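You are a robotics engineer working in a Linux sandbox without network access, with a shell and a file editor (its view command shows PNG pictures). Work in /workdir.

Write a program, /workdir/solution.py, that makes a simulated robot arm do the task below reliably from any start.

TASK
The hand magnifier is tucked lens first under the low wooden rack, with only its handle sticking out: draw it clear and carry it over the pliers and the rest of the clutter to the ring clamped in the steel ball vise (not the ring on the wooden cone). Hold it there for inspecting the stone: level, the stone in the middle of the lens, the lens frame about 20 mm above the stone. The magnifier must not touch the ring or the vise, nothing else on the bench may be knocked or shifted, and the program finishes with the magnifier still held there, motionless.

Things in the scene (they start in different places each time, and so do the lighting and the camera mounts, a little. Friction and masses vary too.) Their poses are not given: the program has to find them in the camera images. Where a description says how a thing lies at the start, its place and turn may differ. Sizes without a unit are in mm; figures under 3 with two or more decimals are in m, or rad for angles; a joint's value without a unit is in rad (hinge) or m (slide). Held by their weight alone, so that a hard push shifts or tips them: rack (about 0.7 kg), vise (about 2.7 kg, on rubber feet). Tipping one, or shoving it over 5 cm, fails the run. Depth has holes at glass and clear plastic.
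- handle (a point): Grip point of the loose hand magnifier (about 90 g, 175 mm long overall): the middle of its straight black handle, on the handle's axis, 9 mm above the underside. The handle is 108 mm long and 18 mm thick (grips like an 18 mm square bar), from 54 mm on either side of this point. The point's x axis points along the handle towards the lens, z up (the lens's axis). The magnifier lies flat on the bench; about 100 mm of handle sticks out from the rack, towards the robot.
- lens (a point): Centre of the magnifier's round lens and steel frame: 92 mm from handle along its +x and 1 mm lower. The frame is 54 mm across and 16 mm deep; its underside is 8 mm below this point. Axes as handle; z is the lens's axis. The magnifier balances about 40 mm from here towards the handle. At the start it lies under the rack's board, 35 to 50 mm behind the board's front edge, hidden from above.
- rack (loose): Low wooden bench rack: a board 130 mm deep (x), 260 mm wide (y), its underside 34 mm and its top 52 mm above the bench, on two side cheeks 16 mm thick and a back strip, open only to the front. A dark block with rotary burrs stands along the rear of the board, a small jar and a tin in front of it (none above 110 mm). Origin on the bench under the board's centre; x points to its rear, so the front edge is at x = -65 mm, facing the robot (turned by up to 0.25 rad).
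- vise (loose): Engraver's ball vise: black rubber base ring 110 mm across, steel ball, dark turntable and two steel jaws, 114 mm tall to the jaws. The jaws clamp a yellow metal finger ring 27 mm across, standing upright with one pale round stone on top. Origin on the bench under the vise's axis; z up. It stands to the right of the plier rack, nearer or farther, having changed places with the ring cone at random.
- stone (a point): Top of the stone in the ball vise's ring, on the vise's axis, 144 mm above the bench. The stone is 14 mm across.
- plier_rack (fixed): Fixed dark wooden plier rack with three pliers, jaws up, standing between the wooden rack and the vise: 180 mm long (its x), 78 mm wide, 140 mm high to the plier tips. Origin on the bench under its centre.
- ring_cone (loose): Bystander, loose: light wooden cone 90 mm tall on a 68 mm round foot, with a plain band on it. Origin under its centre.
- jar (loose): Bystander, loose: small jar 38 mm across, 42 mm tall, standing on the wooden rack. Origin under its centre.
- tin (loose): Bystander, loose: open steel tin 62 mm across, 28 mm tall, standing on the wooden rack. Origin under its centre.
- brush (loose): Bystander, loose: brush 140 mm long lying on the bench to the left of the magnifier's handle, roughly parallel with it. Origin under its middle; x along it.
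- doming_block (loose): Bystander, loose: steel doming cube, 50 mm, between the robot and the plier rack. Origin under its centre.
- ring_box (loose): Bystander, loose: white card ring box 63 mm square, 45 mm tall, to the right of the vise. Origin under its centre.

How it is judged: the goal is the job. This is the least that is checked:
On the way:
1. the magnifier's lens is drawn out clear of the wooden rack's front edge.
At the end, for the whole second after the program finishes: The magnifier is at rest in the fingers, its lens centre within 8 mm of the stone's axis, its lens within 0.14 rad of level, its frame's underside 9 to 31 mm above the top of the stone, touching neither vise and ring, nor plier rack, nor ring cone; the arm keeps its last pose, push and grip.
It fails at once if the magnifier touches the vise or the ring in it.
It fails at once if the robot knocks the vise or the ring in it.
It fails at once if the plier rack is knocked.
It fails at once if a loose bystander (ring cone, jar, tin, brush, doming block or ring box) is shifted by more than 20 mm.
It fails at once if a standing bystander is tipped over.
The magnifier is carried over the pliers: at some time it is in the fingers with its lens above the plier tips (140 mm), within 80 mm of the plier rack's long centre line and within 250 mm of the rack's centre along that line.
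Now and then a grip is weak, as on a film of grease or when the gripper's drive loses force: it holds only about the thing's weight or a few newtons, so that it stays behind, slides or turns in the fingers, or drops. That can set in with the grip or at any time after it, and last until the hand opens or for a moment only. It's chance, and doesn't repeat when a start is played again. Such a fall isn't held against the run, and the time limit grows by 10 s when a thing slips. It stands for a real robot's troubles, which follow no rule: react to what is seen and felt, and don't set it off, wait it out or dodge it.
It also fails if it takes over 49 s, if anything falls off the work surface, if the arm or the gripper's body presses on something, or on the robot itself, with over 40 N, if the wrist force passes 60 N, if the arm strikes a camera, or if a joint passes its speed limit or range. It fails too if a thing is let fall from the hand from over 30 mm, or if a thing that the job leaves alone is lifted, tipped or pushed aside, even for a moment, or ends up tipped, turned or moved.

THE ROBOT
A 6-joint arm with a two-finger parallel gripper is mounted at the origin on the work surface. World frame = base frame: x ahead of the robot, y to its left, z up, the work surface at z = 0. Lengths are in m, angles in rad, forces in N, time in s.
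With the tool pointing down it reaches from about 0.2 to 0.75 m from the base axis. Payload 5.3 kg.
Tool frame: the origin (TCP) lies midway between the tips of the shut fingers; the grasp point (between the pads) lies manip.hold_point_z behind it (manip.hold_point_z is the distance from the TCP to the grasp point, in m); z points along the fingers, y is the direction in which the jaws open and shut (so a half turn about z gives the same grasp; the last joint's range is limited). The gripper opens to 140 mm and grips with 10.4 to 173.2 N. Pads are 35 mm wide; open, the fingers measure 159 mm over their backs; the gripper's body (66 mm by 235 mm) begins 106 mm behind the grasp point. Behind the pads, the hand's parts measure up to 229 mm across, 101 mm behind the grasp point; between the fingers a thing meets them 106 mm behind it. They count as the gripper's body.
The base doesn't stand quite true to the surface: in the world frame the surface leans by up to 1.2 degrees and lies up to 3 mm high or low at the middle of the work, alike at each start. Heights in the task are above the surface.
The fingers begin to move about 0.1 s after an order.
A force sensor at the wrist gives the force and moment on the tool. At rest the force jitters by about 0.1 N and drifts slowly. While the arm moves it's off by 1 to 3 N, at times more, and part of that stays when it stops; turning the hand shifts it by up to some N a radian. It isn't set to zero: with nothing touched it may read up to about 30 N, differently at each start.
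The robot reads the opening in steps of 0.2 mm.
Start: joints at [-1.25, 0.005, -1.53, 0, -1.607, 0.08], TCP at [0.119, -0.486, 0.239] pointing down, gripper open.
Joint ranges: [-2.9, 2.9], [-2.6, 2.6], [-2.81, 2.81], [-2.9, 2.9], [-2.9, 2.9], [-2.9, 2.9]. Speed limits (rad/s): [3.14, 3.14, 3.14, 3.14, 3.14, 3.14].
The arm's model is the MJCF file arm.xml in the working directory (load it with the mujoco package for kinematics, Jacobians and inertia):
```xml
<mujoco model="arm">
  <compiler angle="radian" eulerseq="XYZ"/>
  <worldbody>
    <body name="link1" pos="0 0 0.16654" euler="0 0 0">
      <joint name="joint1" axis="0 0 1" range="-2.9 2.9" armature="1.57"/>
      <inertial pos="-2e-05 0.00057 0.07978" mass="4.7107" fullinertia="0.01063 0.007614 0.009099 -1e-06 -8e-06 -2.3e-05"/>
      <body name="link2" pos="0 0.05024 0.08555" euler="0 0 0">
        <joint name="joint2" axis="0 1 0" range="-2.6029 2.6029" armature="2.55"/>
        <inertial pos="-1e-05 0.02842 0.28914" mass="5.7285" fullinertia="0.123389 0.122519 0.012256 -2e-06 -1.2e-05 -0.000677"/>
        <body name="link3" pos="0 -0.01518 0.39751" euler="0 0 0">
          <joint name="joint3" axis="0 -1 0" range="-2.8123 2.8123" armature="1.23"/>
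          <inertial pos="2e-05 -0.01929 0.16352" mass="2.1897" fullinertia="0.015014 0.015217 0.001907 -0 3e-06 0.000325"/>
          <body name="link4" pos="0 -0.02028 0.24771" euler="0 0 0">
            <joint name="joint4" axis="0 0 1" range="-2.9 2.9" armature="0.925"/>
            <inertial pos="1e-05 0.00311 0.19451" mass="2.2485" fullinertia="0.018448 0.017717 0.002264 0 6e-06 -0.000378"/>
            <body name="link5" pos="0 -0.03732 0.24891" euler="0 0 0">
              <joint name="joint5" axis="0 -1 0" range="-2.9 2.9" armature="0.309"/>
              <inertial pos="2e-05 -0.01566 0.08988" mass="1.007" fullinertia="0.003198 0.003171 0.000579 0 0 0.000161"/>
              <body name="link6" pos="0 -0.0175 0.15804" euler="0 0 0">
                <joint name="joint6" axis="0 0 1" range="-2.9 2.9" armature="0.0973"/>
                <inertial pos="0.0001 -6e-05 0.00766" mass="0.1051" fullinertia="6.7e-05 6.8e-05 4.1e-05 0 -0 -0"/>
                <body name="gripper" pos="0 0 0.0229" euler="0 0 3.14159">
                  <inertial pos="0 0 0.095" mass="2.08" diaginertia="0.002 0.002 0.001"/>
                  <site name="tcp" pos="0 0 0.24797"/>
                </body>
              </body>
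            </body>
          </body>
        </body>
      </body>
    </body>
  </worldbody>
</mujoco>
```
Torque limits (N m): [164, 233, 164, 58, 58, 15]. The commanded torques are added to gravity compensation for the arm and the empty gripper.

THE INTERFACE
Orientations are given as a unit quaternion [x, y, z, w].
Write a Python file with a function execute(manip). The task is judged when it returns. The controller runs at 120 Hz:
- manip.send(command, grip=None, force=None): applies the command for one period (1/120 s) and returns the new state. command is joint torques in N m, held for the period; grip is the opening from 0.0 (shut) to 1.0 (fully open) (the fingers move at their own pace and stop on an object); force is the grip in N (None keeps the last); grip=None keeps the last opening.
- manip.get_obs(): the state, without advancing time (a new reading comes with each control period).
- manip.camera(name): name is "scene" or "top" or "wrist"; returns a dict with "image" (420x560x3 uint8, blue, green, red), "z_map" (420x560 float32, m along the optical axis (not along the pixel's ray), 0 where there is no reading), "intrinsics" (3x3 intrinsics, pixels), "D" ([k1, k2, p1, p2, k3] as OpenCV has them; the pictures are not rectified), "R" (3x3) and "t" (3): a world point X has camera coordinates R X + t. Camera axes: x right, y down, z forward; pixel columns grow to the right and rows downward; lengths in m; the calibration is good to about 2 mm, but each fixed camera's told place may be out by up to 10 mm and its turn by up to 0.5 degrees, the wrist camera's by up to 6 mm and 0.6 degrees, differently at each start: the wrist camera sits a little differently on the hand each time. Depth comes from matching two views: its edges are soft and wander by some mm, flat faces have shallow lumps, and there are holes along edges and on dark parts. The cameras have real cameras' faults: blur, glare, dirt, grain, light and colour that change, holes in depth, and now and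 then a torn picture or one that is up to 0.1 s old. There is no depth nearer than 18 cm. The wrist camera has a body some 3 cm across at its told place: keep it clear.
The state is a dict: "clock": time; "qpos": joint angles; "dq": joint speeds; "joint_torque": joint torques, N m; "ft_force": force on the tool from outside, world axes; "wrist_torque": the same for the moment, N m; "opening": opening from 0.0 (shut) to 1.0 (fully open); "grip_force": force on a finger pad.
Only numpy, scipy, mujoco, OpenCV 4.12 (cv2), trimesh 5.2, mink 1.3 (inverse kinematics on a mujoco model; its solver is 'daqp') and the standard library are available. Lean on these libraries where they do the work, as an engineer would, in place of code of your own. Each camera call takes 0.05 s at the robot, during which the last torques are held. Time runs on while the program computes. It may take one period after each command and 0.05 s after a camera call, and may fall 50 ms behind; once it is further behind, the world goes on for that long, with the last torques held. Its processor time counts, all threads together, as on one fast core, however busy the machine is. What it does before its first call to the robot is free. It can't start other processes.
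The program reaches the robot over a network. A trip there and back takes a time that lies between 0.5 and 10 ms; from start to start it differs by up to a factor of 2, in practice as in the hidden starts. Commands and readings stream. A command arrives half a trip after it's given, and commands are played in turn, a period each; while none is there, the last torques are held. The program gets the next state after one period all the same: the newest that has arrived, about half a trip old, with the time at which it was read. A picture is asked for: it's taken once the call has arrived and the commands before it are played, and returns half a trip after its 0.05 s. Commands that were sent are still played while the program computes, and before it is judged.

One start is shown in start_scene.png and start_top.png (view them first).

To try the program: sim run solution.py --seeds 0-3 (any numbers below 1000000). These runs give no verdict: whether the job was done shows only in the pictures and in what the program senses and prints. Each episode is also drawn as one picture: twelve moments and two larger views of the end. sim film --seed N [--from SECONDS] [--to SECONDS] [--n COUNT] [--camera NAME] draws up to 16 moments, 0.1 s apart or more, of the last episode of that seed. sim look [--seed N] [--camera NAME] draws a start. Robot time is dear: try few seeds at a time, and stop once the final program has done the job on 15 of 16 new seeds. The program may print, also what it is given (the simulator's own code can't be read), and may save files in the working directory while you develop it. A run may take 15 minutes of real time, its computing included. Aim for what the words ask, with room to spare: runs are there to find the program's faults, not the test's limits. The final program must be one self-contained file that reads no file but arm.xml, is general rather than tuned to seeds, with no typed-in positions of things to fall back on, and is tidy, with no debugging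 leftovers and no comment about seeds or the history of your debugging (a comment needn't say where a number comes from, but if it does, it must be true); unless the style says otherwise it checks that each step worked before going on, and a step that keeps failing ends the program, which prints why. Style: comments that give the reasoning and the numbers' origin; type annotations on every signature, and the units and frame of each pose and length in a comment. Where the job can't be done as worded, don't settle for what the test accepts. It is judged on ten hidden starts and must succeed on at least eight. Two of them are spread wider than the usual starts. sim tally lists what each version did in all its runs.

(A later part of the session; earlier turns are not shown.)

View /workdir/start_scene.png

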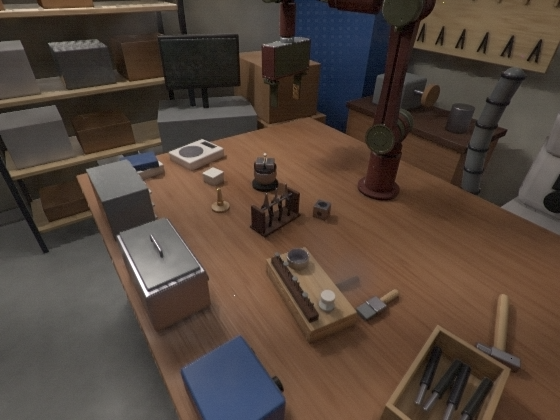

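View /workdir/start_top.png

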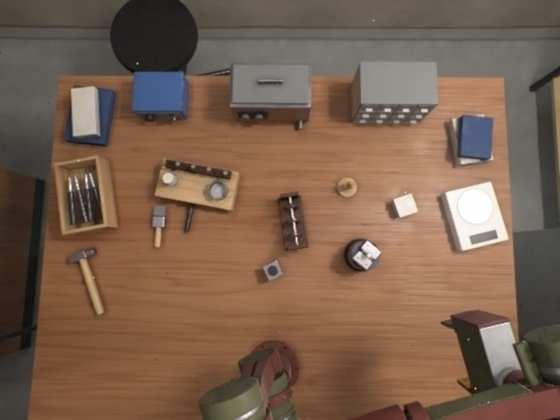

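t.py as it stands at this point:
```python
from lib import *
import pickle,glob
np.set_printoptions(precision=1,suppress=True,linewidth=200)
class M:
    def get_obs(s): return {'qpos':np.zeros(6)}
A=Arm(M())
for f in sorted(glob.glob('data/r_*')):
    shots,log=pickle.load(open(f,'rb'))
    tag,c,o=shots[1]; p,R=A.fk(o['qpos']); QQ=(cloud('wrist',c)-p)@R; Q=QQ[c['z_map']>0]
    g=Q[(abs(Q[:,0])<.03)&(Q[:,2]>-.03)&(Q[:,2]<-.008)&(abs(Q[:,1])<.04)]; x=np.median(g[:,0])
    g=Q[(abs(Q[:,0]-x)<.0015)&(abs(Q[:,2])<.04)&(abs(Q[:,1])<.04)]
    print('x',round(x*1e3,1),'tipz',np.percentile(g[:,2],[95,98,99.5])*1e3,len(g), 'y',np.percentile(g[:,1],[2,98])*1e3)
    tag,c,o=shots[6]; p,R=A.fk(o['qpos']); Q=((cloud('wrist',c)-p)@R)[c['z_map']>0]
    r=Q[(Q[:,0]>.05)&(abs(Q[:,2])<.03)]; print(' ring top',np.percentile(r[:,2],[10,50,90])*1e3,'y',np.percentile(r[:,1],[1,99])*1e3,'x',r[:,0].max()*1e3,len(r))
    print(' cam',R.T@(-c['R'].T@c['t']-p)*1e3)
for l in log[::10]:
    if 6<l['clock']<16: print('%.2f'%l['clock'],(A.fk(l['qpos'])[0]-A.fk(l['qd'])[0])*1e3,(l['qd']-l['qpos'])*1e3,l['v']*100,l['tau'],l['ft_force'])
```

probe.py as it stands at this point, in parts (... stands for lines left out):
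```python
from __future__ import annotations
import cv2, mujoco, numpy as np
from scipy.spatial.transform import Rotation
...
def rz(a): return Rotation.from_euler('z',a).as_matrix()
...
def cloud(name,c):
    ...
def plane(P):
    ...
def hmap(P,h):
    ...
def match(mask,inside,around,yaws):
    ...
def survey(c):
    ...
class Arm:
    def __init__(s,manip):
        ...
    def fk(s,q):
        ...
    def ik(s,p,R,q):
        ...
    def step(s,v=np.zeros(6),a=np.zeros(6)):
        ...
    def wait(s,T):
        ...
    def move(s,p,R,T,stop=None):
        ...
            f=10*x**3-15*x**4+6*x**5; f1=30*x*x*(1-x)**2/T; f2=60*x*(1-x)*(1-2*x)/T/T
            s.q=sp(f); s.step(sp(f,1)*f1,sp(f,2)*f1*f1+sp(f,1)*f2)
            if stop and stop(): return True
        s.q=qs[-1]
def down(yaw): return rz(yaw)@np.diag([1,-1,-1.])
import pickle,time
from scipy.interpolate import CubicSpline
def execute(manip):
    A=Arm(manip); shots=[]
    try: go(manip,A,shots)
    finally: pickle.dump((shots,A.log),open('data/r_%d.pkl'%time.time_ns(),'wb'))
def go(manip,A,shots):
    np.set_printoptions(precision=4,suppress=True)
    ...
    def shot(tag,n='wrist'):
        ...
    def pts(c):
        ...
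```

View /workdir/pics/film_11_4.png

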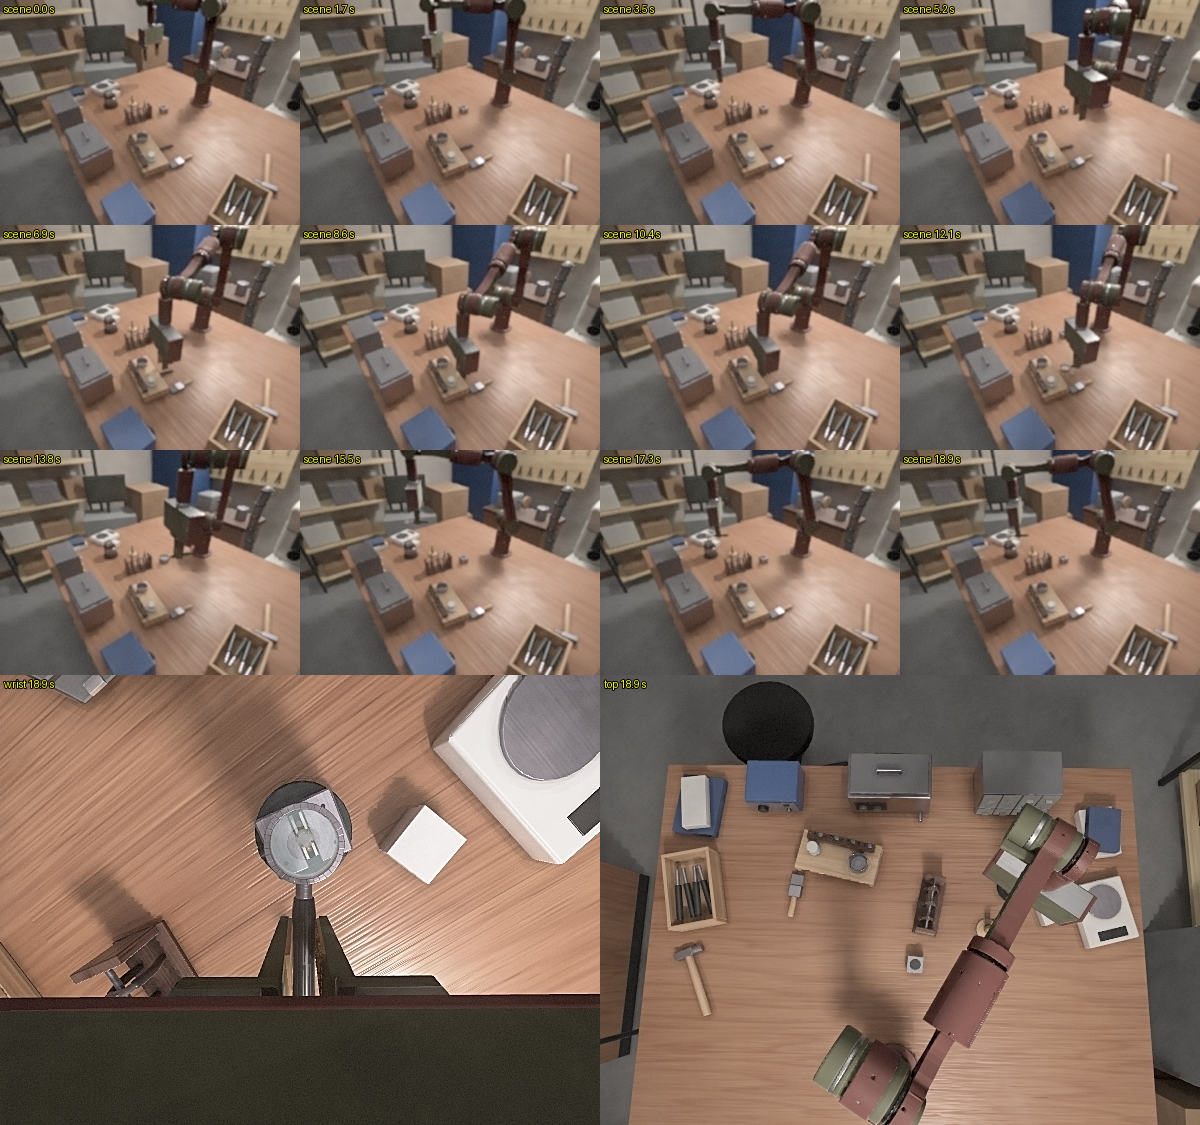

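```bash
cd /workdir; cat > solution.py <<'E'
"""Draw the magnifier from under the rack and hold it over the stone in the vise.

The top camera finds the rack, the pliers and the vise to a centimetre or two.
The wrist camera, calibrated on the robot's own fingers, does the fine work. It
measures both the stone and the lens in the hand, so what is left of its error
mostly cancels. Only depth is used, as glare can wash the colours out. The lens
is measured again after each move: if it has slipped, the magnifier is laid down
(or looked for, if it fell) and gripped afresh.

Units are m, rad, s and N throughout. Frames:
  world   the robot's base; a "height" is measured from the bench instead.
  tool    origin at the TCP, z along the fingers, x to the wrist camera's side.
  handle  origin at the handle's middle, x towards the lens, z up.
A "pose" is [x, y, z, yaw, pitch, roll]: a world position, then ZYX angles from
the bench's level. With all angles zero the tool points down, its x ahead.
"""
from __future__ import annotations

from dataclasses import dataclass
from itertools import product
from typing import Any, Callable, Iterable

import cv2
import mink
import mujoco
import numpy as np
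from scipy.interpolate import CubicSpline
from scipy.optimize import least_squares
from scipy.spatial.transform import Rotation
from scipy.stats import siegelslopes

cv2.setNumThreads(1)  # every thread's time is charged to the robot's clock

Array = np.ndarray

# Sizes from the task's description (m).
HANDLE_HALF = 0.054     # half the handle's length
HANDLE_RADIUS = 0.009   # half its thickness
LENS_AHEAD = 0.092      # lens centre, along the handle frame's x
LENS_RADIUS = 0.027     # outside of the lens frame
FRAME_DEPTH = 0.016     # lens frame, top face to underside
BOARD_HALF = (0.065, 0.130)  # the rack's board, along its own x and y
STONE_HEIGHT = 0.144    # above the bench; the tallest thing on the way
VIEWING_GAP = 0.020     # stone's top to the lens frame's underside
FULL_OPENING = 0.140
PAD_HALF = 0.0175       # half a finger's width, along tool x

PERIOD = 1 / 120        # s
GRIP_FORCE = 60.0       # N; ample for the 0.03 N m of the overhanging lens
LIGHT_FORCE = 10.4      # N; the gripper's least, so that the handle can pivot
PICK_OPENING = 0.040    # m; 11 mm spare on each side, yet well clear of the brush
TIP_CLEARANCE = 0.003   # m, fingertips above the bench when gripping
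TRAVEL_HEIGHT = 0.220   # m, the empty hand's TCP above the bench: over all clutter
TRIES = 4               # grips; about what the time limit leaves room for

# Paces: the TCP's peak speed (m/s) and acceleration (m/s^2), and braking time (s).
BRISK = (0.60, 2.0, 0.30)
LOADED = (0.45, 0.8, 0.30)
CREEP = (0.04, 0.5, 0.02)


class Failure(Exception):
    """The job cannot go on."""


class Slip(Exception):
    """The magnifier is not, or is no longer, firmly held."""


# ---------------------------------------------------------------- geometry

def heading(yaw: float) -> Array:
    """Horizontal unit vector at `yaw` (rad, world)."""
    return np.array([np.cos(yaw), np.sin(yaw), 0.0])


def azimuth(position: Array) -> float:
    """Direction (rad) of a world position (m) as seen from the robot's base."""
    return float(np.arctan2(position[1], position[0]))


def make_pose(position: Array, yaw: float, pitch: float = 0.0, roll: float = 0.0) -> Array:
    """Tool pose at a world position (m), its yaw (rad) kept in the last joint's range.

    That joint turns 2.9 rad either way from the radial direction; 2.75 leaves
    room for the arm's sideways offset. The closing pads make up any shortfall.
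    """
    turn = (yaw - azimuth(position) + np.pi) % (2 * np.pi) - np.pi
    return np.r_[position, azimuth(position) + np.clip(turn, -2.75, 2.75), pitch, roll]


def shifted(pose: Array, ahead: float = 0.0, up: float = 0.0, left: float = 0.0) -> Array:
    """`pose` moved (m) along its own heading, along world z and to its own left."""
    step = ahead * heading(pose[3]) + left * heading(pose[3] + np.pi / 2) + [0, 0, up]
    return pose + np.r_[step, 0, 0, 0]


def at_z(pose: Array, z: float) -> Array:
    """`pose` moved vertically to world z (m)."""
    return shifted(pose, up=z - pose[2])


def seen_from(points: Array, pose: Array) -> Array:
    """World points (m) relative to the position and yaw of `pose`, z still up."""
    return (points - pose[:3]) @ Rotation.from_euler("z", pose[3]).as_matrix()


def in_box(points: Array, low: Iterable[float], high: Iterable[float]) -> Array:
    """Which points lie between two corners (m, all in one frame)."""
    return ((points > low) & (points < high)).all(axis=1)


# ---------------------------------------------------------------- the arm

class Arm:
    """Computed-torque control along smooth Cartesian paths."""

    # Joint friction, fitted to logged torques (joint 4 is taken to be like joint 5).
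    DRY = np.array([8.0, 17.5, 10.8, 4.1, 4.1, 0.75])    # N m
    VISCOUS = np.array([4.0, 6.0, 3.2, 1.5, 1.5, 0.48])  # N m s/rad
    BANDWIDTH = 25.0    # rad/s; low enough for the network's delay
    JOINT_SPEED = 2.0   # rad/s; about two thirds of the limit

    def __init__(self, manip: Any) -> None:
        self.model = mujoco.MjModel.from_xml_path("arm.xml")
        self.model.opt.gravity[:] = 0  # the robot compensates gravity itself
        self.data = mujoco.MjData(self.model)
        self.kinematics = mink.Configuration(self.model)
        self.task = mink.FrameTask("tcp", "site", position_cost=1.0, orientation_cost=1.0)
        self.limits = [mink.ConfigurationLimit(self.model)]
        self.level = np.eye(3)       # the bench's axes in the world, once measured
        self.opening = FULL_OPENING  # m, as ordered
        self.force = GRIP_FORCE      # N, as ordered
        self.integral = np.zeros(6)  # rad
        self.manip = manip
        self.state = manip.get_obs()
        self.target = np.array(self.state["qpos"])  # rad

    def tool_frame(self, joints: Array) -> tuple[Array, Array]:
        """The TCP's position (m) and the tool's axes in the world, at `joints` (rad)."""
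        self.data.qpos[:] = joints
        mujoco.mj_kinematics(self.model, self.data)
        site = self.data.site("tcp")
        return site.xpos.copy(), site.xmat.reshape(3, 3).copy()

    def axes(self, pose: Array) -> Array:
        """The tool's axes in the world at `pose`."""
        return self.level @ Rotation.from_euler("ZYX", pose[3:]).as_matrix() * [1, -1, -1]

    def pose(self) -> Array:
        """The pose the tool is ordered to be at."""
        position, axes = self.tool_frame(self.target)
        yaw, pitch, roll = Rotation.from_matrix(self.level.T @ axes * [1, -1, -1]).as_euler("ZYX")
        yaw = np.unwrap([azimuth(position), yaw])[1]
        return np.r_[position, yaw, pitch, roll]

    def gap(self) -> float:
        """Measured distance between the pads (m)."""
        return self.state["opening"] * FULL_OPENING

    def solve(self, pose: Array, near: Array) -> Array:
        """Joint angles (rad) for `pose`, starting from the angles `near`."""
        self.kinematics.update(near)
        self.task.set_target(mink.SE3.from_rotation_and_translation(
            mink.SO3.from_matrix(self.axes(pose)), pose[:3]))
        for _ in range(30):
            if np.abs(self.task.compute_error(self.kinematics)).max() < 2e-5:
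                return self.kinematics.q
            step = mink.solve_ik(self.kinematics, [self.task], 1.0, "daqp",
                                 damping=1e-6, limits=self.limits)
            self.kinematics.integrate_inplace(step, 1.0)
        raise Failure(f"the pose {pose.round(3)} is out of reach")

    def step(self, speed: Array, acceleration: Array) -> None:
        """One period of tracking `self.target` (rad) and its two derivatives."""
        error = self.target - self.state["qpos"]
        self.integral += 5.0 * PERIOD * error  # a fifth of the bandwidth
        self.data.qpos[:] = self.state["qpos"]
        self.data.qvel[:] = speed
        self.data.qacc[:] = (acceleration + self.BANDWIDTH ** 2 * (error + self.integral)
                             + 1.6 * self.BANDWIDTH * (speed - self.state["dq"]))
        mujoco.mj_inverse(self.model, self.data)
        # Dry friction is offset in the direction each joint is about to need, by
        # a little less than its full size so that it cannot drive the joint.
        wanted = speed + 0.015 * acceleration + 3.0 * error  # rad/s
        friction = 0.93 * self.DRY * np.tanh(wanted / 0.01) + self.VISCOUS * speed
        self.state = self.manip.send(self.data.qfrc_inverse + friction,
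                                     self.opening / FULL_OPENING, self.force)

    def hold(self, seconds: float) -> None:
        """Stand still. The integral leaks, or it would jerk stuck joints loose."""
        for _ in range(max(1, round(seconds / PERIOD))):
            self.integral *= 0.95
            self.step(np.zeros(6), np.zeros(6))

    def grip(self, opening: float, force: float = GRIP_FORCE) -> None:
        """Order an opening (m) and a force (N), and wait for the fingers to stop."""
        self.opening, self.force = opening, force
        self.hold(0.2)  # they start 0.1 s late
        for _ in range(15):
            before = self.gap()
            self.hold(0.1)
            if abs(self.gap() - before) < 0.0003:  # the reading steps by 0.2 mm
                return

    def move(self, poses: list[Array], pace: tuple[float, float, float],
             stop: Callable[[], bool] | None = None) -> bool:
        """Pass through `poses`; brake on the path and return False if `stop` says so."""
        top_speed, top_acceleration, braking_time = pace
        knots = np.array([self.pose(), *poses])
        # A radian of turn counts as 0.1 m, which is about how far it swings the lens.
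        legs = np.linalg.norm(np.diff(knots, axis=0) * [1, 1, 1, 0.1, 0.1, 0.1], axis=1) + 1e-6
        length = legs.sum()
        shares = np.linspace(0, 1, 2 * len(knots) + int(length / 0.05))
        joints = [self.target]
        for pose in CubicSpline(np.r_[0, legs.cumsum()] / length, knots)(shares[1:]):
            joints.append(self.solve(pose, joints[-1]))
        path = CubicSpline(shares, joints)
        # A unit minimum-jerk move peaks at speed 1.875 and acceleration 5.77.
        duration = max(0.25, 1.875 * length / top_speed, np.sqrt(5.77 * length / top_acceleration),
                       1.875 * np.abs(path(shares, 1)).max() / self.JOINT_SPEED)
        self.hold(PERIOD)  # catch up with the clock after planning
        self.integral[:] = 0
        phase, rate, stopping = 0.0, 1 / duration, False
        while phase < 1 and rate > 0:
            stopping = stopping or (stop is not None and stop())
            rate_change = -1 / (duration * braking_time) if stopping else 0.0
            share = phase ** 3 * (10 - 15 * phase + 6 * phase ** 2)
            slope = 30 * (phase * (1 - phase)) ** 2
            bend = 60 * phase * (1 - phase) * (1 - 2 * phase)
            speed, acceleration = slope * rate, bend * rate ** 2 + slope * rate_change
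            self.target, before = path(share), self.state["clock"]
            self.step(path(share, 1) * speed,
                      path(share, 2) * speed ** 2 + path(share, 1) * acceleration)
            elapsed = min(self.state["clock"] - before, 3 * PERIOD)
            phase, rate = phase + rate * elapsed, rate + rate_change * elapsed
        return not stopping

    def move_guarded(self, poses: list[Array], pace: tuple[float, float, float],
                     limit: float) -> bool:
        """Like `move`, but stop once the wrist force has changed by `limit` (N)."""
        unloaded = np.array(self.state["ft_force"])  # the sensor is never zeroed

        def pressed() -> bool:
            return bool(np.linalg.norm(self.state["ft_force"] - unloaded) > limit)

        return self.move(poses, pace, pressed)


# ---------------------------------------------------------------- seeing

class Cameras:
    """Depth pictures as point clouds."""

    def __init__(self, arm: Arm) -> None:
        self.arm = arm
        self.rays: dict[str, Array] = {}  # per pixel, camera frame, at unit depth
        self.wrist_offset = np.zeros(3)   # m, tool frame; corrects the told mount

    def world_points(self, name: str) -> Array:
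        """One picture's points (m, world), by the camera's told calibration."""
        shot = self.arm.manip.camera(name)
        depth = shot["z_map"]
        if name not in self.rays:
            pixels = np.indices(depth.shape, np.float32)[::-1].reshape(2, -1).T
            flat = cv2.undistortPoints(pixels[:, None].copy(), shot["intrinsics"], shot["D"])
            self.rays[name] = np.c_[flat[:, 0], np.ones(len(flat))]
        read = depth.ravel() > 0
        points = (self.rays[name][read] * depth.ravel()[read, None] - shot["t"]) @ shot["R"]
        self.arm.hold(PERIOD)
        return points

    def wrist(self) -> tuple[Array, Array]:
        """Corrected points (m) in the world and in the tool frame; the arm must be at rest."""
        points = self.world_points("wrist")
        position, axes = self.arm.tool_frame(self.arm.state["qpos"])
        points += axes @ self.wrist_offset
        return points, (points - position) @ axes


class View:
    """A point cloud (m, world) and the bench's plane, fitted near `centre` (m, world)."""

    def __init__(self, points: Array, centre: Array) -> None:
        # Lean and camera error keep the bench within 40 mm of z = 0.
        sample = points[::17]
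        sample = sample[in_box(sample - [*centre[:2], 0], (-0.25, -0.35, -0.04), (0.25, 0.35, 0.04))]
        if len(sample) < 200:
            raise Failure("the bench is not in the depth picture")
        terms = np.c_[sample[:, :2], np.ones(len(sample))]
        self.plane = np.linalg.lstsq(terms, sample[:, 2], rcond=None)[0]
        for tolerance in (0.012, 0.006, 0.004, 0.003):  # m; sheds what lies on the bench
            flat = np.abs(terms @ self.plane - sample[:, 2]) < tolerance
            self.plane = np.linalg.lstsq(terms[flat], sample[flat, 2], rcond=None)[0]
        self.points = points
        self.heights = points[:, 2] - self.bench_z(points)  # m above the bench

    def bench_z(self, position: Array) -> Array:
        """World z (m) of the bench under one or more world positions (m)."""
        return position[..., :2] @ self.plane[:2] + self.plane[2]


class HeightMap:
    """A view from straight above, `half` (m) to each side of `centre` (m, world)."""

    def __init__(self, view: View, centre: Array, half: tuple[float, float], cell: float) -> None:
        self.view, self.cell = view, cell  # cell: m
        corner = centre[:2] - half
        shape = tuple(np.round(2 * np.array(half) / cell).astype(int))
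        self.xy = corner + cell * np.moveaxis(np.indices(shape), 0, -1)  # m, world
        index = np.round((view.points[:, :2] - corner) / cell).astype(int)
        within = in_box(index, (-1, -1), shape)
        top = np.full(shape, -1.0, np.float32)
        np.maximum.at(top, tuple(index[within].T), view.heights[within].astype(np.float32))
        # Cells that fall between pixels are filled from their neighbours.
        top = np.where(top > -1, top, cv2.morphologyEx(top, cv2.MORPH_CLOSE, np.ones((3, 3))))
        self.unseen = top <= -1
        self.heights = np.maximum(top, 0)  # m above the bench

    def match(self, evidence: Array, template: Callable[[Array, Array], Array], radius: float,
              yaws: Iterable[float]) -> tuple[float, Array]:
        """Best score of `template` (within `radius`, m) and its pose on the bench."""
        cells = int(radius / self.cell)
        x, y = self.cell * np.mgrid[-cells:cells + 1, -cells:cells + 1].astype(np.float32)
        evidence = evidence.astype(np.float32)
        best, pose = -np.inf, np.zeros(6)
        for yaw in yaws:
            cos, sin = float(np.cos(yaw)), float(np.sin(yaw))
            kernel = template(x * cos + y * sin, y * cos - x * sin).astype(np.float32)
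            scores = cv2.filter2D(evidence, -1, kernel, borderType=cv2.BORDER_CONSTANT)
            if scores.max() > best:
                xy = self.xy.reshape(-1, 2)[scores.argmax()]
                best, pose = float(scores.max()), np.r_[xy, self.view.bench_z(xy), yaw, 0, 0]
        return best, pose


# Templates weigh the cells at x, y (m, in the thing's own frame).

def contrast(inside: Array, outline: Array) -> Array:
    """Weights that score 1 where `inside` is full and the rest of `outline` empty."""
    around = outline & ~inside
    return inside / inside.sum() - around / around.sum()


def rack_template(x: Array, y: Array) -> Array:
    """The board, with 20 mm of bare bench round it."""
    beyond = np.maximum(np.abs(x) - BOARD_HALF[0], np.abs(y) - BOARD_HALF[1])
    return contrast(beyond < 0, beyond < 0.020)


def vise_template(x: Array, y: Array) -> Array:
    """The turntable, a disc some 90 mm across in the pictures, standing alone."""
    return contrast(np.hypot(x, y) < 0.045, np.hypot(x, y) < 0.075)


def pliers_template(x: Array, y: Array) -> Array:
    """The plier rack's narrow top, 180 mm long, standing alone."""
    return contrast((np.abs(x) < 0.09) & (np.abs(y) < 0.012),
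                    (np.abs(x) < 0.12) & (np.abs(y) < 0.070))


def magnifier_template(x: Array, y: Array) -> Array:
    """Handle and lens frame (together they score 1), with free room round the handle."""
    handle = (np.abs(x) < HANDLE_HALF) & (np.abs(y) < HANDLE_RADIUS)
    body = handle | (np.abs(np.hypot(x - LENS_AHEAD, y) - LENS_RADIUS + 0.002) < 0.003)
    around = (x > -HANDLE_HALF - 0.012) & (x < HANDLE_HALF) & (np.abs(y) < 0.024) & ~handle
    return (body - 0.5 * around) / body.sum()


def find_finger_offset(tool_points: Array) -> Array | None:
    """Shift (m, tool frame) that puts the fingers, seen 18 mm apart, where they truly are."""
    near = tool_points[in_box(tool_points, (0.0, -0.04, -0.04), (0.035, 0.04, 0.04))]
    shanks = near[(near[:, 2] > -0.030) & (near[:, 2] < -0.008)]  # clear of the blurred tips
    if len(shanks) < 150:  # usually several hundred
        return None
    front = np.median(shanks[:, 0])
    faces = near[np.abs(near[:, 0] - front) < 0.0015]
    middle = np.percentile(faces[:, 1], [2, 98]).mean()
    # The faces' 95th percentile lies 6.8 mm short of the TCP (found by touching the bench).
    return np.array([PAD_HALF - front, -middle, -0.0068 - np.percentile(faces[:, 2], 95)])


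def find_stone(view: View, vise: Array) -> Array | None:
    """The stone's top (m, world), given the vise's rough pose."""
    xy = view.points[:, :2]
    turntable = xy[(np.linalg.norm(xy - vise[:2], axis=1) < 0.075)
                   & (view.heights > 0.105) & (view.heights < 0.160)]
    if len(turntable) < 500:  # the jaws fill some 2500 pixels
        return None
    # The jaws' middle marks the axis. The stone's own top does it better, but
    # may be a hole in the depth; whole, it fills some 130 pixels.
    axis = np.array(cv2.minAreaRect(turntable.astype(np.float32))[0])
    stone = xy[(np.linalg.norm(xy - axis, axis=1) < 0.020)
               & (np.abs(view.heights - STONE_HEIGHT) < 0.005)]
    if len(stone) > 80:
        axis = stone.mean(axis=0)
    return np.r_[axis, view.bench_z(axis) + STONE_HEIGHT]


def find_handle(view: View, rack: Array, centre: Array, half: float,
                yaws: Iterable[float]) -> Array | None:
    """Pose of the handle frame, looked for within `half` (m) of `centre` (m, world)."""
    grid = HeightMap(view, centre, (half, half), 0.003)
    # Handle and lens frame are ridges under 33 mm wide, whatever they lie on.
    disc = cv2.getStructuringElement(cv2.MORPH_ELLIPSE, (11, 11))
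    filled = np.where(grid.unseen, cv2.morphologyEx(grid.heights, cv2.MORPH_CLOSE, np.ones((5, 5))),
                      grid.heights)
    ridges = cv2.morphologyEx(filled, cv2.MORPH_TOPHAT, disc) > 0.008
    # What the board covers, or no depth shows, speaks neither for nor against.
    from_rack = seen_from(np.dstack([grid.xy, grid.heights]), rack)[..., :2]
    covered = (np.abs(from_rack) < np.add(BOARD_HALF, 0.02)).all(axis=2) & (filled > 0.035)
    evidence = np.where(covered | (grid.unseen & ~ridges), 0.5, ridges)
    score, pose = grid.match(evidence, magnifier_template, 0.125, yaws)
    if score < 0.55:  # the handle alone, with the lens hidden, scores about 0.7
        return None

    # Refine on slices across the handle, 6 mm each; medians ride out holes.
    strip = seen_from(view.points[view.heights > 0.008], pose)
    strip = strip[in_box(strip, (-HANDLE_HALF - 0.015, -0.015, 0), (HANDLE_HALF, 0.015, 0.2))]
    slices = []
    for x in np.arange(-0.045, 0.036, 0.006):
        cut = strip[np.abs(strip[:, 0] - x) < 0.003]
        if len(cut) >= 8:
            crest = np.percentile(cut[:, 2], 85)
            sides = cut[np.abs(cut[:, 2] - crest) < 0.007, 1]
            if len(sides) >= 4:
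                slices.append((x, (sides.min() + sides.max()) / 2, crest))
    if len(slices) < 6:
        return None
    along, middles, crests = np.array(slices).T
    veer, side = siegelslopes(middles, along)
    rise, crest = siegelslopes(crests, along)
    upper = strip[np.abs(strip[:, 2] - crest - rise * strip[:, 0]) < 0.007]
    middle = np.percentile(upper[:, 0], 0.5) + HANDLE_HALF / np.hypot(1, rise)
    pose = shifted(pose, ahead=middle, left=side + veer * middle,
                   up=max(crest + rise * middle - HANDLE_RADIUS, HANDLE_RADIUS))
    pose[3] += np.arctan(veer)
    pose[4] = -np.arctan(rise) if abs(rise) > 0.06 else 0.0  # less is noise, or its taper
    return pose


@dataclass
class Lens:
    """How the lens sits in the hand. The flat pads leave it one axis to turn about."""

    underside: Array  # m, tool frame: centre of the frame's underside
    droop: float      # rad about tool y; positive with the lens hanging down

    def reach(self) -> float:
        """Distance (m) from the TCP to the frame's far rim."""
        return float(np.linalg.norm(self.underside)) + LENS_RADIUS


def find_lens(tool_points: Array) -> Lens | None:
    """Fit the lens frame's top face to points (m, tool frame); the glass gives no depth."""
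    points = tool_points[in_box(tool_points, (-0.03, -0.035, -0.06), (0.16, 0.035, 0.16))]
    points = points[(points[:, 0] > PAD_HALF + 0.005) | (points[:, 2] > 0.008)]  # not the fingers
    if len(points) < 150:  # a level frame fills over 1000 pixels
        return None

    # The face's plane: the droop at which most points share one 3 mm layer.
    droops = np.arange(-0.4, 1.7, 0.02)
    levels = np.outer(np.cos(droops), points[:, 2]) - np.outer(np.sin(droops), points[:, 0])
    layers = np.array([np.bincount(row, minlength=500) for row in (levels * 1000 + 250).astype(int)])
    votes = layers[:, :-2] + layers[:, 1:-1] + layers[:, 2:]
    best, layer = np.unravel_index(votes.argmax(), votes.shape)
    face = points[np.abs(levels[best] - (layer + 1.5 - 250) / 1000) < 0.0025]
    dx, dz = cv2.fitLine(face[:, ::2].astype(np.float32), cv2.DIST_L2, 0, 0.01, 0.01)[:2, 0]
    droop = float(np.unwrap([droops[best], np.arctan2(dz, dx)], period=np.pi)[1])
    axes = Rotation.from_euler("y", -droop).as_matrix()  # ahead, sideways, down
    face = face @ axes

    def off_ring(centre: Array) -> Array:
        """Distances (m) from the middle of the 4 mm wide face, centred at `centre` (m)."""
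        return np.linalg.norm(face[:, :2] - centre, axis=1) - (LENS_RADIUS - 0.002)

    # Only the ring's two sides vote, so that the handle alone cannot pass for it.
    sides = np.abs(face[:, 1]) > HANDLE_RADIUS + 0.003
    guesses = np.outer(np.arange(0.02, 0.14, 0.002), [1, 0])
    support = [np.sum(sides & (np.abs(off_ring(guess)) < 0.003)) for guess in guesses]
    if max(support) < max(80, 0.6 * sides.sum()):
        return None
    centre = least_squares(off_ring, guesses[np.argmax(support)], loss="cauchy", f_scale=0.002).x
    return Lens(axes @ np.r_[centre, np.median(face[:, 2]) + FRAME_DEPTH], droop)


# ---------------------------------------------------------------- the job

class Job:
    """The steps of the job, and what they learn about the bench."""

    STRAY = 8  # so many points in a box may be noise; more are an obstacle

    def __init__(self, manip: Any) -> None:
        self.arm = Arm(manip)
        self.cameras = Cameras(self.arm)
        self.rack = self.pliers = self.vise = np.zeros(6)  # rough poses, on the bench
        self.clutter = np.zeros((0, 3))      # m, world: the top camera's tall points
        self.stone = np.zeros(3)             # m, world: the stone's top
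        self.lens = Lens(np.zeros(3), 0.0)   # as last measured, or as a new grip should give
        self.lift_off = np.zeros(6)          # tool pose from which the latest lift began
        self.clearing: Array | None = None   # tool pose that lays the magnifier on bare bench

    def run(self) -> None:
        """Do the job, gripping afresh after each slip."""
        self.survey()
        self.locate_stone()
        # Handle pose by the description: its middle is 50 mm out from the board's edge.
        expected = shifted(self.rack, ahead=-BOARD_HALF[0] - 0.050)
        for attempt in range(TRIES):
            if attempt:
                expected = self.let_go()
            try:
                self.pick(expected)
                self.carry()
                self.present()
                return
            except Slip as slip:
                print(f"{self.arm.state['clock']:.1f} s: {slip}")
        self.let_go()
        raise Failure(f"no grip held in {TRIES} tries")

    # ---- finding things

    def survey(self) -> None:
        """Find the bench's level, the rack, the vise and the pliers with the top camera."""
        middle = np.array([0.475, 0.0])  # m, world: the middle of the arm's reach, straight ahead
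        for _ in range(3):
            view = View(self.cameras.world_points("top"), middle)
            grid = HeightMap(view, middle, (0.35, 0.65), 0.005)
            heights, y = grid.heights, grid.xy[..., 1]
            # The height bands (m) bracket the described heights.
            rack_score, self.rack = grid.match((heights > 0.035) & (heights < 0.115),
                                               rack_template, 0.175, np.arange(-0.48, 0.5, 0.04))
            vise_score, self.vise = grid.match((heights > 0.075) & (heights < 0.160) & (y < self.rack[1]),
                                               vise_template, 0.080, [0.0])
            between = (y > self.vise[1] + 0.055) & (y < self.rack[1] - BOARD_HALF[1])
            pliers_score, self.pliers = grid.match((heights > 0.060) & (heights < 0.160) & between,
                                                   pliers_template, 0.140, np.arange(-0.6, 0.65, 0.15))
            # True matches score about 0.85, 0.9 and 0.55.
            if rack_score > 0.6 and vise_score > 0.55 and pliers_score > 0.25:
                self.arm.level = Rotation.from_rotvec([view.plane[1], -view.plane[0], 0]).as_matrix()
                self.clutter = view.points[(view.heights > 0.030) & (view.heights < 0.200)]
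                return
        raise Failure(f"cannot find the rack, vise and pliers (scores {rack_score:.2f}, "
                      f"{vise_score:.2f}, {pliers_score:.2f})")

    def travel(self, pose: Array) -> None:
        """Take the empty hand to `pose` over the clutter, and settle for a picture."""
        here = self.arm.pose()
        if np.linalg.norm(pose[:2] - here[:2]) > 0.001:
            z = self.pliers[2] + TRAVEL_HEIGHT  # m, world
            if here[2] < z - 0.02:
                self.arm.move([at_z(here, z)], BRISK)
            if pose[2] < z - 0.02:
                self.arm.move([at_z(pose, z)], BRISK)
        self.arm.move([pose], BRISK)
        self.arm.hold(0.15)  # a picture may be 0.1 s old

    def locate_stone(self) -> None:
        """Calibrate the wrist camera, then measure the stone before the lens can hide it.

        The hand stands nearly as it will at the end, so that the errors of arm and
        camera are the same both times.
        """
        self.arm.opening = 2 * HANDLE_RADIUS
        above = make_pose(self.vise[:3] + [0, 0, TRAVEL_HEIGHT], azimuth(self.vise))
        self.travel(shifted(above, ahead=-0.070))

        def offset() -> Array | None:
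            return find_finger_offset(self.cameras.wrist()[1])

        def stone() -> Array | None:
            return find_stone(View(self.cameras.wrist()[0], self.vise), self.vise)

        self.cameras.wrist_offset = self.median_reading(offset, "fingers")
        self.stone = self.median_reading(stone, "stone")

    @staticmethod
    def median_reading(read: Callable[[], Array | None], what: str) -> Array:
        """Median of three good readings, which outvotes a torn or holed picture."""
        readings = []
        for _ in range(8):
            reading = read()
            if reading is not None:
                readings.append(reading)
            if len(readings) == 3:
                return np.median(readings, axis=0)
        raise Failure(f"the wrist camera cannot make out the {what}")

    def look_at(self, place: Array) -> View:
        """Wrist view of the pose `place`, from far enough back that no finger hides it."""
        spot = at_z(shifted(place, ahead=-0.070), self.pliers[2] + TRAVEL_HEIGHT)
        spot[:2] *= np.clip(np.hypot(*spot[:2]), 0.25, 0.72) / np.hypot(*spot[:2])  # in reach
        self.travel(make_pose(spot[:3], spot[3]))
        # The holes on the black handle move from one picture to the next.
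        return View(np.vstack([self.cameras.wrist()[0] for _ in range(2)]), place)

    def locate_handle(self, expected: Array) -> tuple[Array, View]:
        """The handle's pose and the view it was found in, starting at the pose `expected`."""
        view = self.look_at(expected)
        near = np.arange(-0.42, 0.45, 0.06)  # rad from the expected yaw
        handle = find_handle(view, self.rack, expected, 0.17, expected[3] + near)
        if handle is not None and np.linalg.norm(handle[:2] - expected[:2]) < 0.06:
            return handle, view
        # It has fallen: look all round, then along the rest of its way.
        for place in (expected, self.pliers, self.vise, shifted(self.rack, ahead=-0.15)):
            place = make_pose(place[:3], azimuth(place))
            self.arm.opening = FULL_OPENING  # to see between the fingers
            rough = find_handle(self.look_at(place), self.rack, place, 0.30,
                                np.arange(-np.pi, np.pi, 0.09))
            if rough is not None:
                self.arm.opening = PICK_OPENING
                view = self.look_at(rough)
                handle = find_handle(view, self.rack, rough, 0.17, rough[3] + near)
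                if handle is not None:
                    return handle, view
        raise Failure("cannot find the magnifier")

    # ---- taking the magnifier

    def hand_fits(self, obstacles: Array, pose: Array) -> bool:
        """Whether the open hand can come down to `pose` among `obstacles` (m, world)."""
        points = (obstacles - pose[:3]) @ self.arm.axes(pose)
        points[:, :2] = np.abs(points[:, :2])
        # Tool frame, with 7 mm to spare. The fingers are 10 mm thick at the pads;
        # the body, 66 by 235 mm, starts with the parts 112 mm behind the TCP.
        fingers = in_box(points, (-1, -1, -1), (PAD_HALF + 0.007, PICK_OPENING / 2 + 0.017, 0))
        body = in_box(points, (-1, -1, -1), (0.040, 0.125, -0.105))
        return bool(np.sum(fingers | body) <= self.STRAY)

    def plan_grip(self, handle: Array, view: View, obstacles: Array) -> tuple[Array, float]:
        """Tool pose for the grip, and the grip's place (m along the handle frame's x).

        The magnifier balances at x = 52 mm, so the grip is as far forward as the pads
        stay on the handle and the hand fits. The hand leans sideways only if its
        body would otherwise meet something tall.
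        """
        axes = self.arm.axes(handle)
        for roll, place in product((0, 0.15, -0.15, 0.3, -0.3), np.arange(0.034, -0.02, -0.002)):
            # Leaning dips the outer edge of one fingertip, which must stay off the bench.
            dip = (PICK_OPENING / 2 + 0.004) * abs(np.sin(roll))
            position = handle[:3] + axes @ [place, 0, HANDLE_RADIUS - TIP_CLEARANCE]
            position[2] = max(position[2], view.bench_z(position) + max(TIP_CLEARANCE, dip + 0.001))
            pose = make_pose(position, handle[3], handle[4], roll)
            if self.hand_fits(obstacles, pose):
                return pose, float(place)
        raise Failure("the magnifier lies where the hand does not fit")

    def plan_draw(self, handle: Array, grip: Array, obstacles: Array) -> Array:
        """Tool pose at which the lens is 20 mm clear of whatever is over it."""
        end = LENS_AHEAD + LENS_RADIUS  # m, handle frame: the frame's far rim
        local = seen_from(obstacles, handle)
        over_lens = in_box(local, (LENS_AHEAD - 0.02, -0.02, 0.02), (end + 0.01, 0.02, 0.06))
        if over_lens.sum() < 10 * self.STRAY:
            return grip
        roof = local[in_box(local, (0, -0.035, 0.02), (end + 0.02, 0.035, 0.06))]
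        distance = end + 0.020 - np.percentile(roof[:, 0], 0.5)
        # Straight back if there is room, else at a slant. The top camera shows what
        # stands behind the hand; 30 mm a side covers the handle and that camera's error.
        behind = seen_from(self.clutter, shifted(handle, ahead=-HANDLE_HALF))
        for slant in (0, 0.15, -0.15, 0.3, -0.3):
            pose = shifted(grip, ahead=-distance, left=slant * distance)
            lane = behind + np.outer(behind[:, 0], [0, slant, 0])
            blocked = in_box(lane, (-distance - 0.015, -0.030, -1), (0, 0.030, 1))
            if blocked.sum() <= self.STRAY and self.hand_fits(obstacles, pose):
                return pose
        raise Failure("no room to draw the magnifier out")

    def pick(self, expected: Array) -> None:
        """Grip the handle near the pose `expected`, draw it clear and lift it a little."""
        arm = self.arm
        arm.opening = PICK_OPENING
        handle, view = self.locate_handle(expected)
        raised = view.points[(view.heights > 0.008) & (view.heights < TRAVEL_HEIGHT - 0.04)]
        local = (raised - handle[:3]) @ arm.axes(handle)  # handle frame, but with z down
        itself = (in_box(local, (-0.065, -0.015, -0.015), (0.070, 0.015, 1))
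                  | in_box(local, (0.058, -0.033, -0.015), (0.125, 0.033, 1)))
        obstacles = raised[~itself & in_box(local, (-0.2, -0.2, -1), (0.2, 0.2, 1))]
        grip, place = self.plan_grip(handle, view, obstacles)
        drawn = self.plan_draw(handle, grip, obstacles)

        back = np.r_[-arm.axes(grip)[:, 2], 0, 0, 0]  # a metre up along the fingers
        self.lift_off = grip
        arm.move([grip + 0.17 * back], BRISK)
        # The force limits (N) lie above the sensor's error at each pace.
        if not (arm.move_guarded([grip + 0.06 * back], LOADED, 12.0)
                and arm.move_guarded([grip + 0.010 * back], LOADED, 12.0)):
            raise Slip("the hand met something on the way down")
        if not arm.move_guarded([grip], CREEP, 7.0):
            arm.move([arm.pose() + 0.002 * back], CREEP)  # the bench came early
        arm.grip(0.0)
        if self.grip_lost():
            raise Slip("the fingers did not close firmly on the handle")
        grip[2] = arm.pose()[2]
        below = (handle[:3] - grip[:3]) @ arm.axes(grip)[:, 2] + HANDLE_RADIUS
        self.lens = Lens(np.array([LENS_AHEAD - place, 0, below]), 0.0)

        floor = view.bench_z(drawn) + 0.008  # m, world z
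        if drawn is not grip:
            # 5 mm up keeps it off the bench and leaves 11 mm under the board.
            self.lift_off = drawn
            arm.move([shifted(grip, up=0.005)], LOADED)
            if not arm.move_guarded([at_z(drawn, grip[2] + 0.005)], LOADED, 8.0):
                raise Slip("the magnifier caught on something")
            # Only a lens that came along may be lifted: else it would lift the rack.
            self.check_hold(floor, 0.010)
            if self.clearing is None:
                self.clearing = make_pose(drawn[:3], drawn[3])
        # The first check under the full weight is made where a fall does no harm.
        self.move_loaded([self.lift_off + 0.025 * back])
        self.check_hold(floor + 0.010, 0.010)
        self.move_loaded([self.lift_off + (self.carrying_z() - grip[2]) / back[2] * back])

    # ---- holding it

    def grip_lost(self) -> bool:
        """Whether the pads have lost their force or are not on an 18 mm bar."""
        return (self.arm.state["grip_force"] < 0.3 * GRIP_FORCE
                or abs(self.arm.gap() - 2 * HANDLE_RADIUS) > 0.005)

    def move_loaded(self, poses: list[Array]) -> None:
        """Carry the magnifier through the tool `poses`, feeling the grip all the way."""
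        if not self.arm.move(poses, LOADED, self.grip_lost):
            raise Slip("the grip gave way")

    def see_lens(self, floor: float) -> Lens | None:
        """The lens in the hand, from the points above world z = `floor` (m)."""
        world, tool = self.cameras.wrist()
        return find_lens(tool[world[:, 2] > floor])

    def check_hold(self, floor: float, tolerance: float) -> None:
        """Measure the lens above `floor` (m, world z); it may have moved by `tolerance` (m)."""
        self.arm.hold(0.1)  # a picture may be 0.1 s old
        for _ in range(3):  # one bad picture is no slip
            lens = self.see_lens(floor)
            if self.grip_lost():
                raise Slip("the grip gave way")
            # A firm grip shows under 0.03 rad of droop.
            if (lens is not None and abs(lens.droop) < 0.10
                    and np.linalg.norm(lens.underside - self.lens.underside) < tolerance):
                self.lens = lens
                return
        raise Slip("the magnifier slid or turned in the fingers")

    def carrying_z(self) -> float:
        """World z (m) of the TCP at which even a lens that swings down clears all by 25 mm."""
        return self.stone[2] + self.lens.reach() + 0.025

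    def viewing_pose(self) -> Array:
        """Tool pose that puts the lens, as last measured, level and centred over the stone."""
        pose = make_pose(self.stone, azimuth(self.vise), -self.lens.droop)
        pose[:3] += VIEWING_GAP * self.arm.level[:, 2] - self.arm.axes(pose) @ self.lens.underside
        return pose

    def carry(self) -> None:
        """Carry the lens over the middle of the plier rack to above the stone."""
        floor = self.stone[2] + 0.012  # m, world z: above stone and pliers
        self.check_hold(floor, 0.003)
        over_pliers = shifted(make_pose(self.pliers[:3], azimuth(self.pliers)),
                              ahead=-self.lens.underside[0])
        way = [over_pliers, self.viewing_pose()]
        if self.arm.pose()[1] < over_pliers[1]:  # picked up again beyond the pliers
            way = way[1:]
        self.move_loaded([at_z(pose, self.carrying_z()) for pose in way])
        self.check_hold(floor, 0.003)

    def present(self) -> None:
        """Lower the lens to the viewing gap and confirm where it has come to rest."""
        for _ in range(3):
            self.move_loaded([self.viewing_pose()])
            self.check_hold(self.stone[2] + 0.012, 0.003)
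            position, axes = self.arm.tool_frame(self.arm.state["qpos"])
            offset = (position + axes @ self.lens.underside - self.stone) @ self.arm.level
            if np.linalg.norm(offset - [0, 0, VIEWING_GAP]) < 0.0025:
                print(f"Holding the lens {1000 * offset[2]:.1f} mm above the stone, "
                      f"{1000 * np.hypot(*offset[:2]):.1f} mm off its axis.")
                return
        raise Failure("the lens does not settle over the stone")

    # ---- after a slip

    def let_go(self) -> Array:
        """Put down whatever is still held; return the handle's likely pose."""
        arm = self.arm
        here = arm.pose()
        if arm.gap() < HANDLE_RADIUS:  # the fingers have shut on nothing
            return here
        if arm.opening == 0:
            if here[2] < self.lift_off[2] + 0.012:
                arm.move_guarded([at_z(here, self.lift_off[2])], CREEP, 15.0)
            elif np.linalg.norm(here[:2] - self.lift_off[:2]) < 0.02 or self.clearing is None:
                self.lay_down(self.lift_off)
            else:
                if here[2] < self.carrying_z() - 0.01:  # back off from the stone while rising
                    arm.move([at_z(shifted(here, ahead=-0.04), self.carrying_z())], LOADED)
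                if not arm.move([at_z(self.clearing, self.carrying_z())], LOADED, self.hand_empty):
                    return arm.pose()
                self.lay_down(self.clearing)
        arm.grip(PICK_OPENING)
        return arm.pose()

    def hand_empty(self) -> bool:
        """Whether the fingers have shut further than the handle would let them."""
        return self.arm.gap() < HANDLE_RADIUS

    def lay_down(self, pose: Array) -> None:
        """Lay the magnifier flat, ending at the tool `pose`.

        A drooping lens lands on its far rim. The hand then swings down about that
        rim, gripping lightly so that the handle turns back between the pads.
        """
        self.arm.hold(0.1)
        lens = self.see_lens(max(pose[2] + 0.005, self.arm.pose()[2] - 0.15))
        reach = (lens or self.lens).reach()
        # A lens that cannot be seen hangs as steeply as the bench lets it.
        steepest = np.arcsin(np.clip((self.arm.pose()[2] - pose[2]) / reach, 0.05, 1))
        droop = np.clip(lens.droop + 0.1, 0.05, steepest) if lens else steepest
        arc = [shifted(pose, ahead=reach * (1 - np.cos(angle)), up=reach * np.sin(angle) + 0.002)
               for angle in np.linspace(droop, 0, 5)]
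        self.arm.move_guarded(arc[:1], LOADED, 25.0)
        self.arm.force = LIGHT_FORCE
        self.arm.hold(0.1)
        self.arm.move_guarded(arc[1:], LOADED, 25.0)


def execute(manip: Any) -> None:
    """Do the job, or print why it could not be done."""
    job = Job(manip)
    try:
        job.run()
    except Failure as failure:
        print(f"Stopped: {failure}")
    job.arm.hold(0.1)
E
cat > mk.sh <<'E'
# builds dbg.py: solution.py plus a recorder
sed 's/^def execute(/def _execute(/' solution.py > dbg.py; cat rec.py >> dbg.py
E
cat > rec.py <<'E'

import pickle,time
np.set_printoptions(precision=4,suppress=True,linewidth=200)
class Rec:
    def __init__(s,m): s.m=m; s.shots=[]; s.log=[]; s.o={'clock':0}
    def get_obs(s): s.o=s.m.get_obs(); return s.o
    def send(s,c,g=None,f=None):
        g,f=inject(s,g,f)
        s.o=s.m.send(c,g,f); s.log.append(dict(s.o,tau=c,g=g)); return s.o
    def camera(s,n):
        c=s.m.camera(n); s.shots.append((n,c,s.o)); return c
def inject(s,g,f): return g,f
def execute(manip):
    r=Rec(manip); G=globals(); name='data/s_%d.pkl'%(time.time_ns()//1000000%10**9); print(name)
    def wrap(f,n):
        def w(*a,**k):
            x=f(*a,**k); print('  %.2f'%r.o['clock'],n,x); return x
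        return w
    for n in('find_handle','find_lens'): G[n]=wrap(G[n],n)
    HeightMap.match=wrap(HeightMap.match,'match'); Job.plan_grip=wrap(Job.plan_grip,'grip'); Job.median_reading=staticmethod(wrap(Job.median_reading,'med'))
    try: _execute(r)
    finally: pickle.dump((r.shots,r.log),open(name,'wb'))
E
cat > t.py <<'E'
from solution import *
import solution,pickle,glob,time
np.set_printoptions(precision=4,suppress=True,linewidth=200)
class M:
    def get_obs(s): return s.o
    def send(s,*a): return s.o
    def camera(s,n): return s.c
om=HeightMap.match
def mm(*a):
    r=om(*a); print('   match',round(r[0],2),r[1][:4]); return r
HeightMap.match=mm
if __name__=='__main__':
  for f in sorted(glob.glob('data/[qr]_*')):
    shots,log=pickle.load(open(f,'rb')); m=M(); _,m.c,m.o=shots[0]; j=Job(m); t=time.process_time(); j.survey(); print(f,time.process_time()-t)
    for tag,m.c,m.o in shots[1:]:
        t=time.process_time(); W,T=j.cameras.wrist()
        if tag in('vise','vise_lo','vise_turn'):
            o=find_finger_offset(T); j.cameras.wrist_offset+=o; W,T=j.cameras.wrist(); v=View(W,j.vise); s=find_stone(v,j.vise); v.heights[v.heights>.135]=0; r=o,s,find_stone(v,j.vise)-s
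        elif tag in('h','h_hi'): e=shifted(j.rack,ahead=-.115); r=find_handle(View(W,e),j.rack,e,.3,np.arange(-np.pi,np.pi,.09))
        elif tag in('drawn','lift','end'): r=find_lens(T[W[:,2]>j.arm.tool_frame(m.o['qpos'])[0][2]])
        else: continue
        print(tag,r,round(time.process_time()-t,3))
E
python t.py
```

```text
   match 0.88 [ 0.65    0.14    0.0064 -0.24  ]
   match 0.93 [ 0.6    -0.36   -0.0041  0.    ]
   match 0.53 [ 0.475  -0.17   -0.0013  0.    ]
data/q_1799217187587355238.pkl 0.9967626449999998
vise_lo (array([ 0.0049, -0.0006, -0.0006]), array([ 0.5986, -0.3621,  0.1384]), array([-0.0007,  0.0046,  0.0001])) 0.451
vise_turn (array([0.0002, 0.0001, 0.0003]), array([ 0.5967, -0.3609,  0.138 ]), array([0.0001, 0.0021, 0.    ])) 0.425
   match 0.64 [ 0.5263  0.1913  0.0041 -0.1716]
h_hi [ 0.5443  0.1891  0.0131 -0.1706  0.      0.    ] 1.424
   match 0.89 [ 0.59    0.145   0.0068 -0.2   ]
   match 0.92 [ 0.545  -0.415  -0.0053  0.    ]
   match 0.53 [ 0.46   -0.155  -0.0008  0.15  ]
data/q_1799217187701165250.pkl 0.8145266690000001
vise_lo (array([ 0.006 ,  0.    , -0.0021]), array([ 0.5358, -0.419 ,  0.1371]), array([0.0024, 0.0025, 0.0001])) 0.254
vise_turn (array([-0.0002,  0.0001, -0.0001]), array([ 0.5369, -0.4183,  0.1371]), array([0.0023, 0.0023, 0.0001])) 0.254
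   match 0.7 [ 0.4653  0.1918  0.0041 -0.3516]
h_hi [ 0.4769  0.1869  0.0131 -0.3108  0.      0.    ] 1.331
   match 0.89 [0.585  0.395  0.0055 0.24  ]
   match 0.93 [ 0.525 -0.15  -0.009  0.   ]
   match 0.5 [ 0.465   0.02   -0.0048  0.15  ]
data/q_1799217187826202561.pkl 0.8470399040000007
vise_lo (array([ 0.0038,  0.0053, -0.0003]), array([ 0.5322, -0.1626,  0.1422]), array([-0.0126,  0.0075,  0.0001])) 0.349
vise_turn (array([ 0.    , -0.0001, -0.0001]), array([ 0.5321, -0.1625,  0.1423]), array([ 0.0018, -0.0012, -0.    ])) 0.27
   match 0.71 [0.4763 0.3497 0.0077 0.1884]
h_hi [0.4813 0.3498 0.0167 0.2009 0.     0.    ] 1.364
   match 0.9 [ 0.66    0.185  -0.0051 -0.24  ]
   match 0.92 [ 0.575  -0.39   -0.0178  0.    ]
   match 0.46 [ 0.505  -0.115  -0.0123 -0.3   ]
data/r_1799217457676997899.pkl 0.811183140999999
vise (array([ 0.0011,  0.0009, -0.0059]), array([ 0.5824, -0.389 ,  0.1362]), array([0.0009, 0.004 , 0.0001])) 0.264
   match 0.71 [ 0.5513  0.2063  0.0038 -0.2616]
h [ 0.5555  0.205   0.0128 -0.2882  0.      0.    ] 1.331
drawn Lens(underside=array([ 0.0732, -0.0002,  0.0002]), droop=-0.004653471987694502) 0.081
lift Lens(underside=array([ 0.0733, -0.0003,  0.0002]), droop=-0.002875363687053323) 0.111
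end Lens(underside=array([ 0.0734, -0.0004,  0.0003]), droop=-0.0037336302921175957) 0.11
   match 0.9 [ 0.62    0.17    0.0062 -0.12  ]
   match 0.93 [ 0.415  -0.35   -0.0062  0.    ]
   match 0.57 [ 0.47   -0.185  -0.0024 -0.15  ]
data/r_1799217459412485411.pkl 0.8374411920000018
vise (array([-0.0028, -0.0003, -0.0023]), array([ 0.4166, -0.3503,  0.1369]), array([0.001 , 0.0038, 0.0001])) 0.241
   match 0.74 [ 0.5028  0.1898  0.0036 -0.2616]
h [ 0.5073  0.1889  0.0126 -0.2228  0.      0.    ] 1.355
drawn Lens(underside=array([0.0664, 0.0004, 0.0008]), droop=-0.016685253009200096) 0.063
lift Lens(underside=array([0.0665, 0.0003, 0.0008]), droop=-0.01849144883453846) 0.088
end Lens(underside=array([0.0663, 0.0003, 0.0007]), droop=-0.007938910275697708) 0.098
   match 0.9 [ 0.64    0.32    0.0082 -0.12  ]
   match 0.92 [ 0.41   -0.24   -0.0051  0.    ]
   match 0.51 [ 0.48   -0.05   -0.0007 -0.3   ]
data/r_1799217459506702599.pkl 0.8083103000000023
vise (array([0.0021, 0.0027, 0.0008]), array([ 0.408 , -0.2378,  0.1394]), array([0.0003, 0.004 , 0.0001])) 0.369
   match 0.75 [ 0.5198  0.3548  0.0075 -0.0816]
h [ 0.5296  0.3535  0.0165 -0.0558  0.      0.    ] 1.334
drawn Lens(underside=array([0.0691, 0.0002, 0.0008]), droop=0.003647125093266368) 0.072
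lift Lens(underside=array([0.069 , 0.0001, 0.0008]), droop=0.008451291359961033) 0.109
end Lens(underside=array([0.0691, 0.0001, 0.0007]), droop=0.002458909060806036) 0.111
   match 0.88 [ 0.6     0.31    0.0041 -0.04  ]
   match 0.95 [ 0.42   -0.195  -0.0036  0.    ]
   match 0.5 [ 0.47   -0.01   -0.0009 -0.15  ]
data/r_1799217459771862245.pkl 0.8368922500000018
vise (array([ 0.0017, -0.0008,  0.0033]), array([ 0.4228, -0.1928,  0.1403]), array([0.0006, 0.0038, 0.0001])) 0.365
   match 0.69 [ 0.4941  0.3296  0.0069 -0.0816]
h [ 0.5021  0.3289  0.0159 -0.1019  0.      0.    ] 1.341
drawn Lens(underside=array([0.0778, 0.    , 0.0005]), droop=0.0086146155372262) 0.081
lift Lens(underside=array([ 0.0777, -0.0001,  0.0006]), droop=0.014836432412266731) 0.111
end Lens(underside=array([ 0.0778, -0.0001,  0.0004]), droop=0.006333011202514172) 0.111
```

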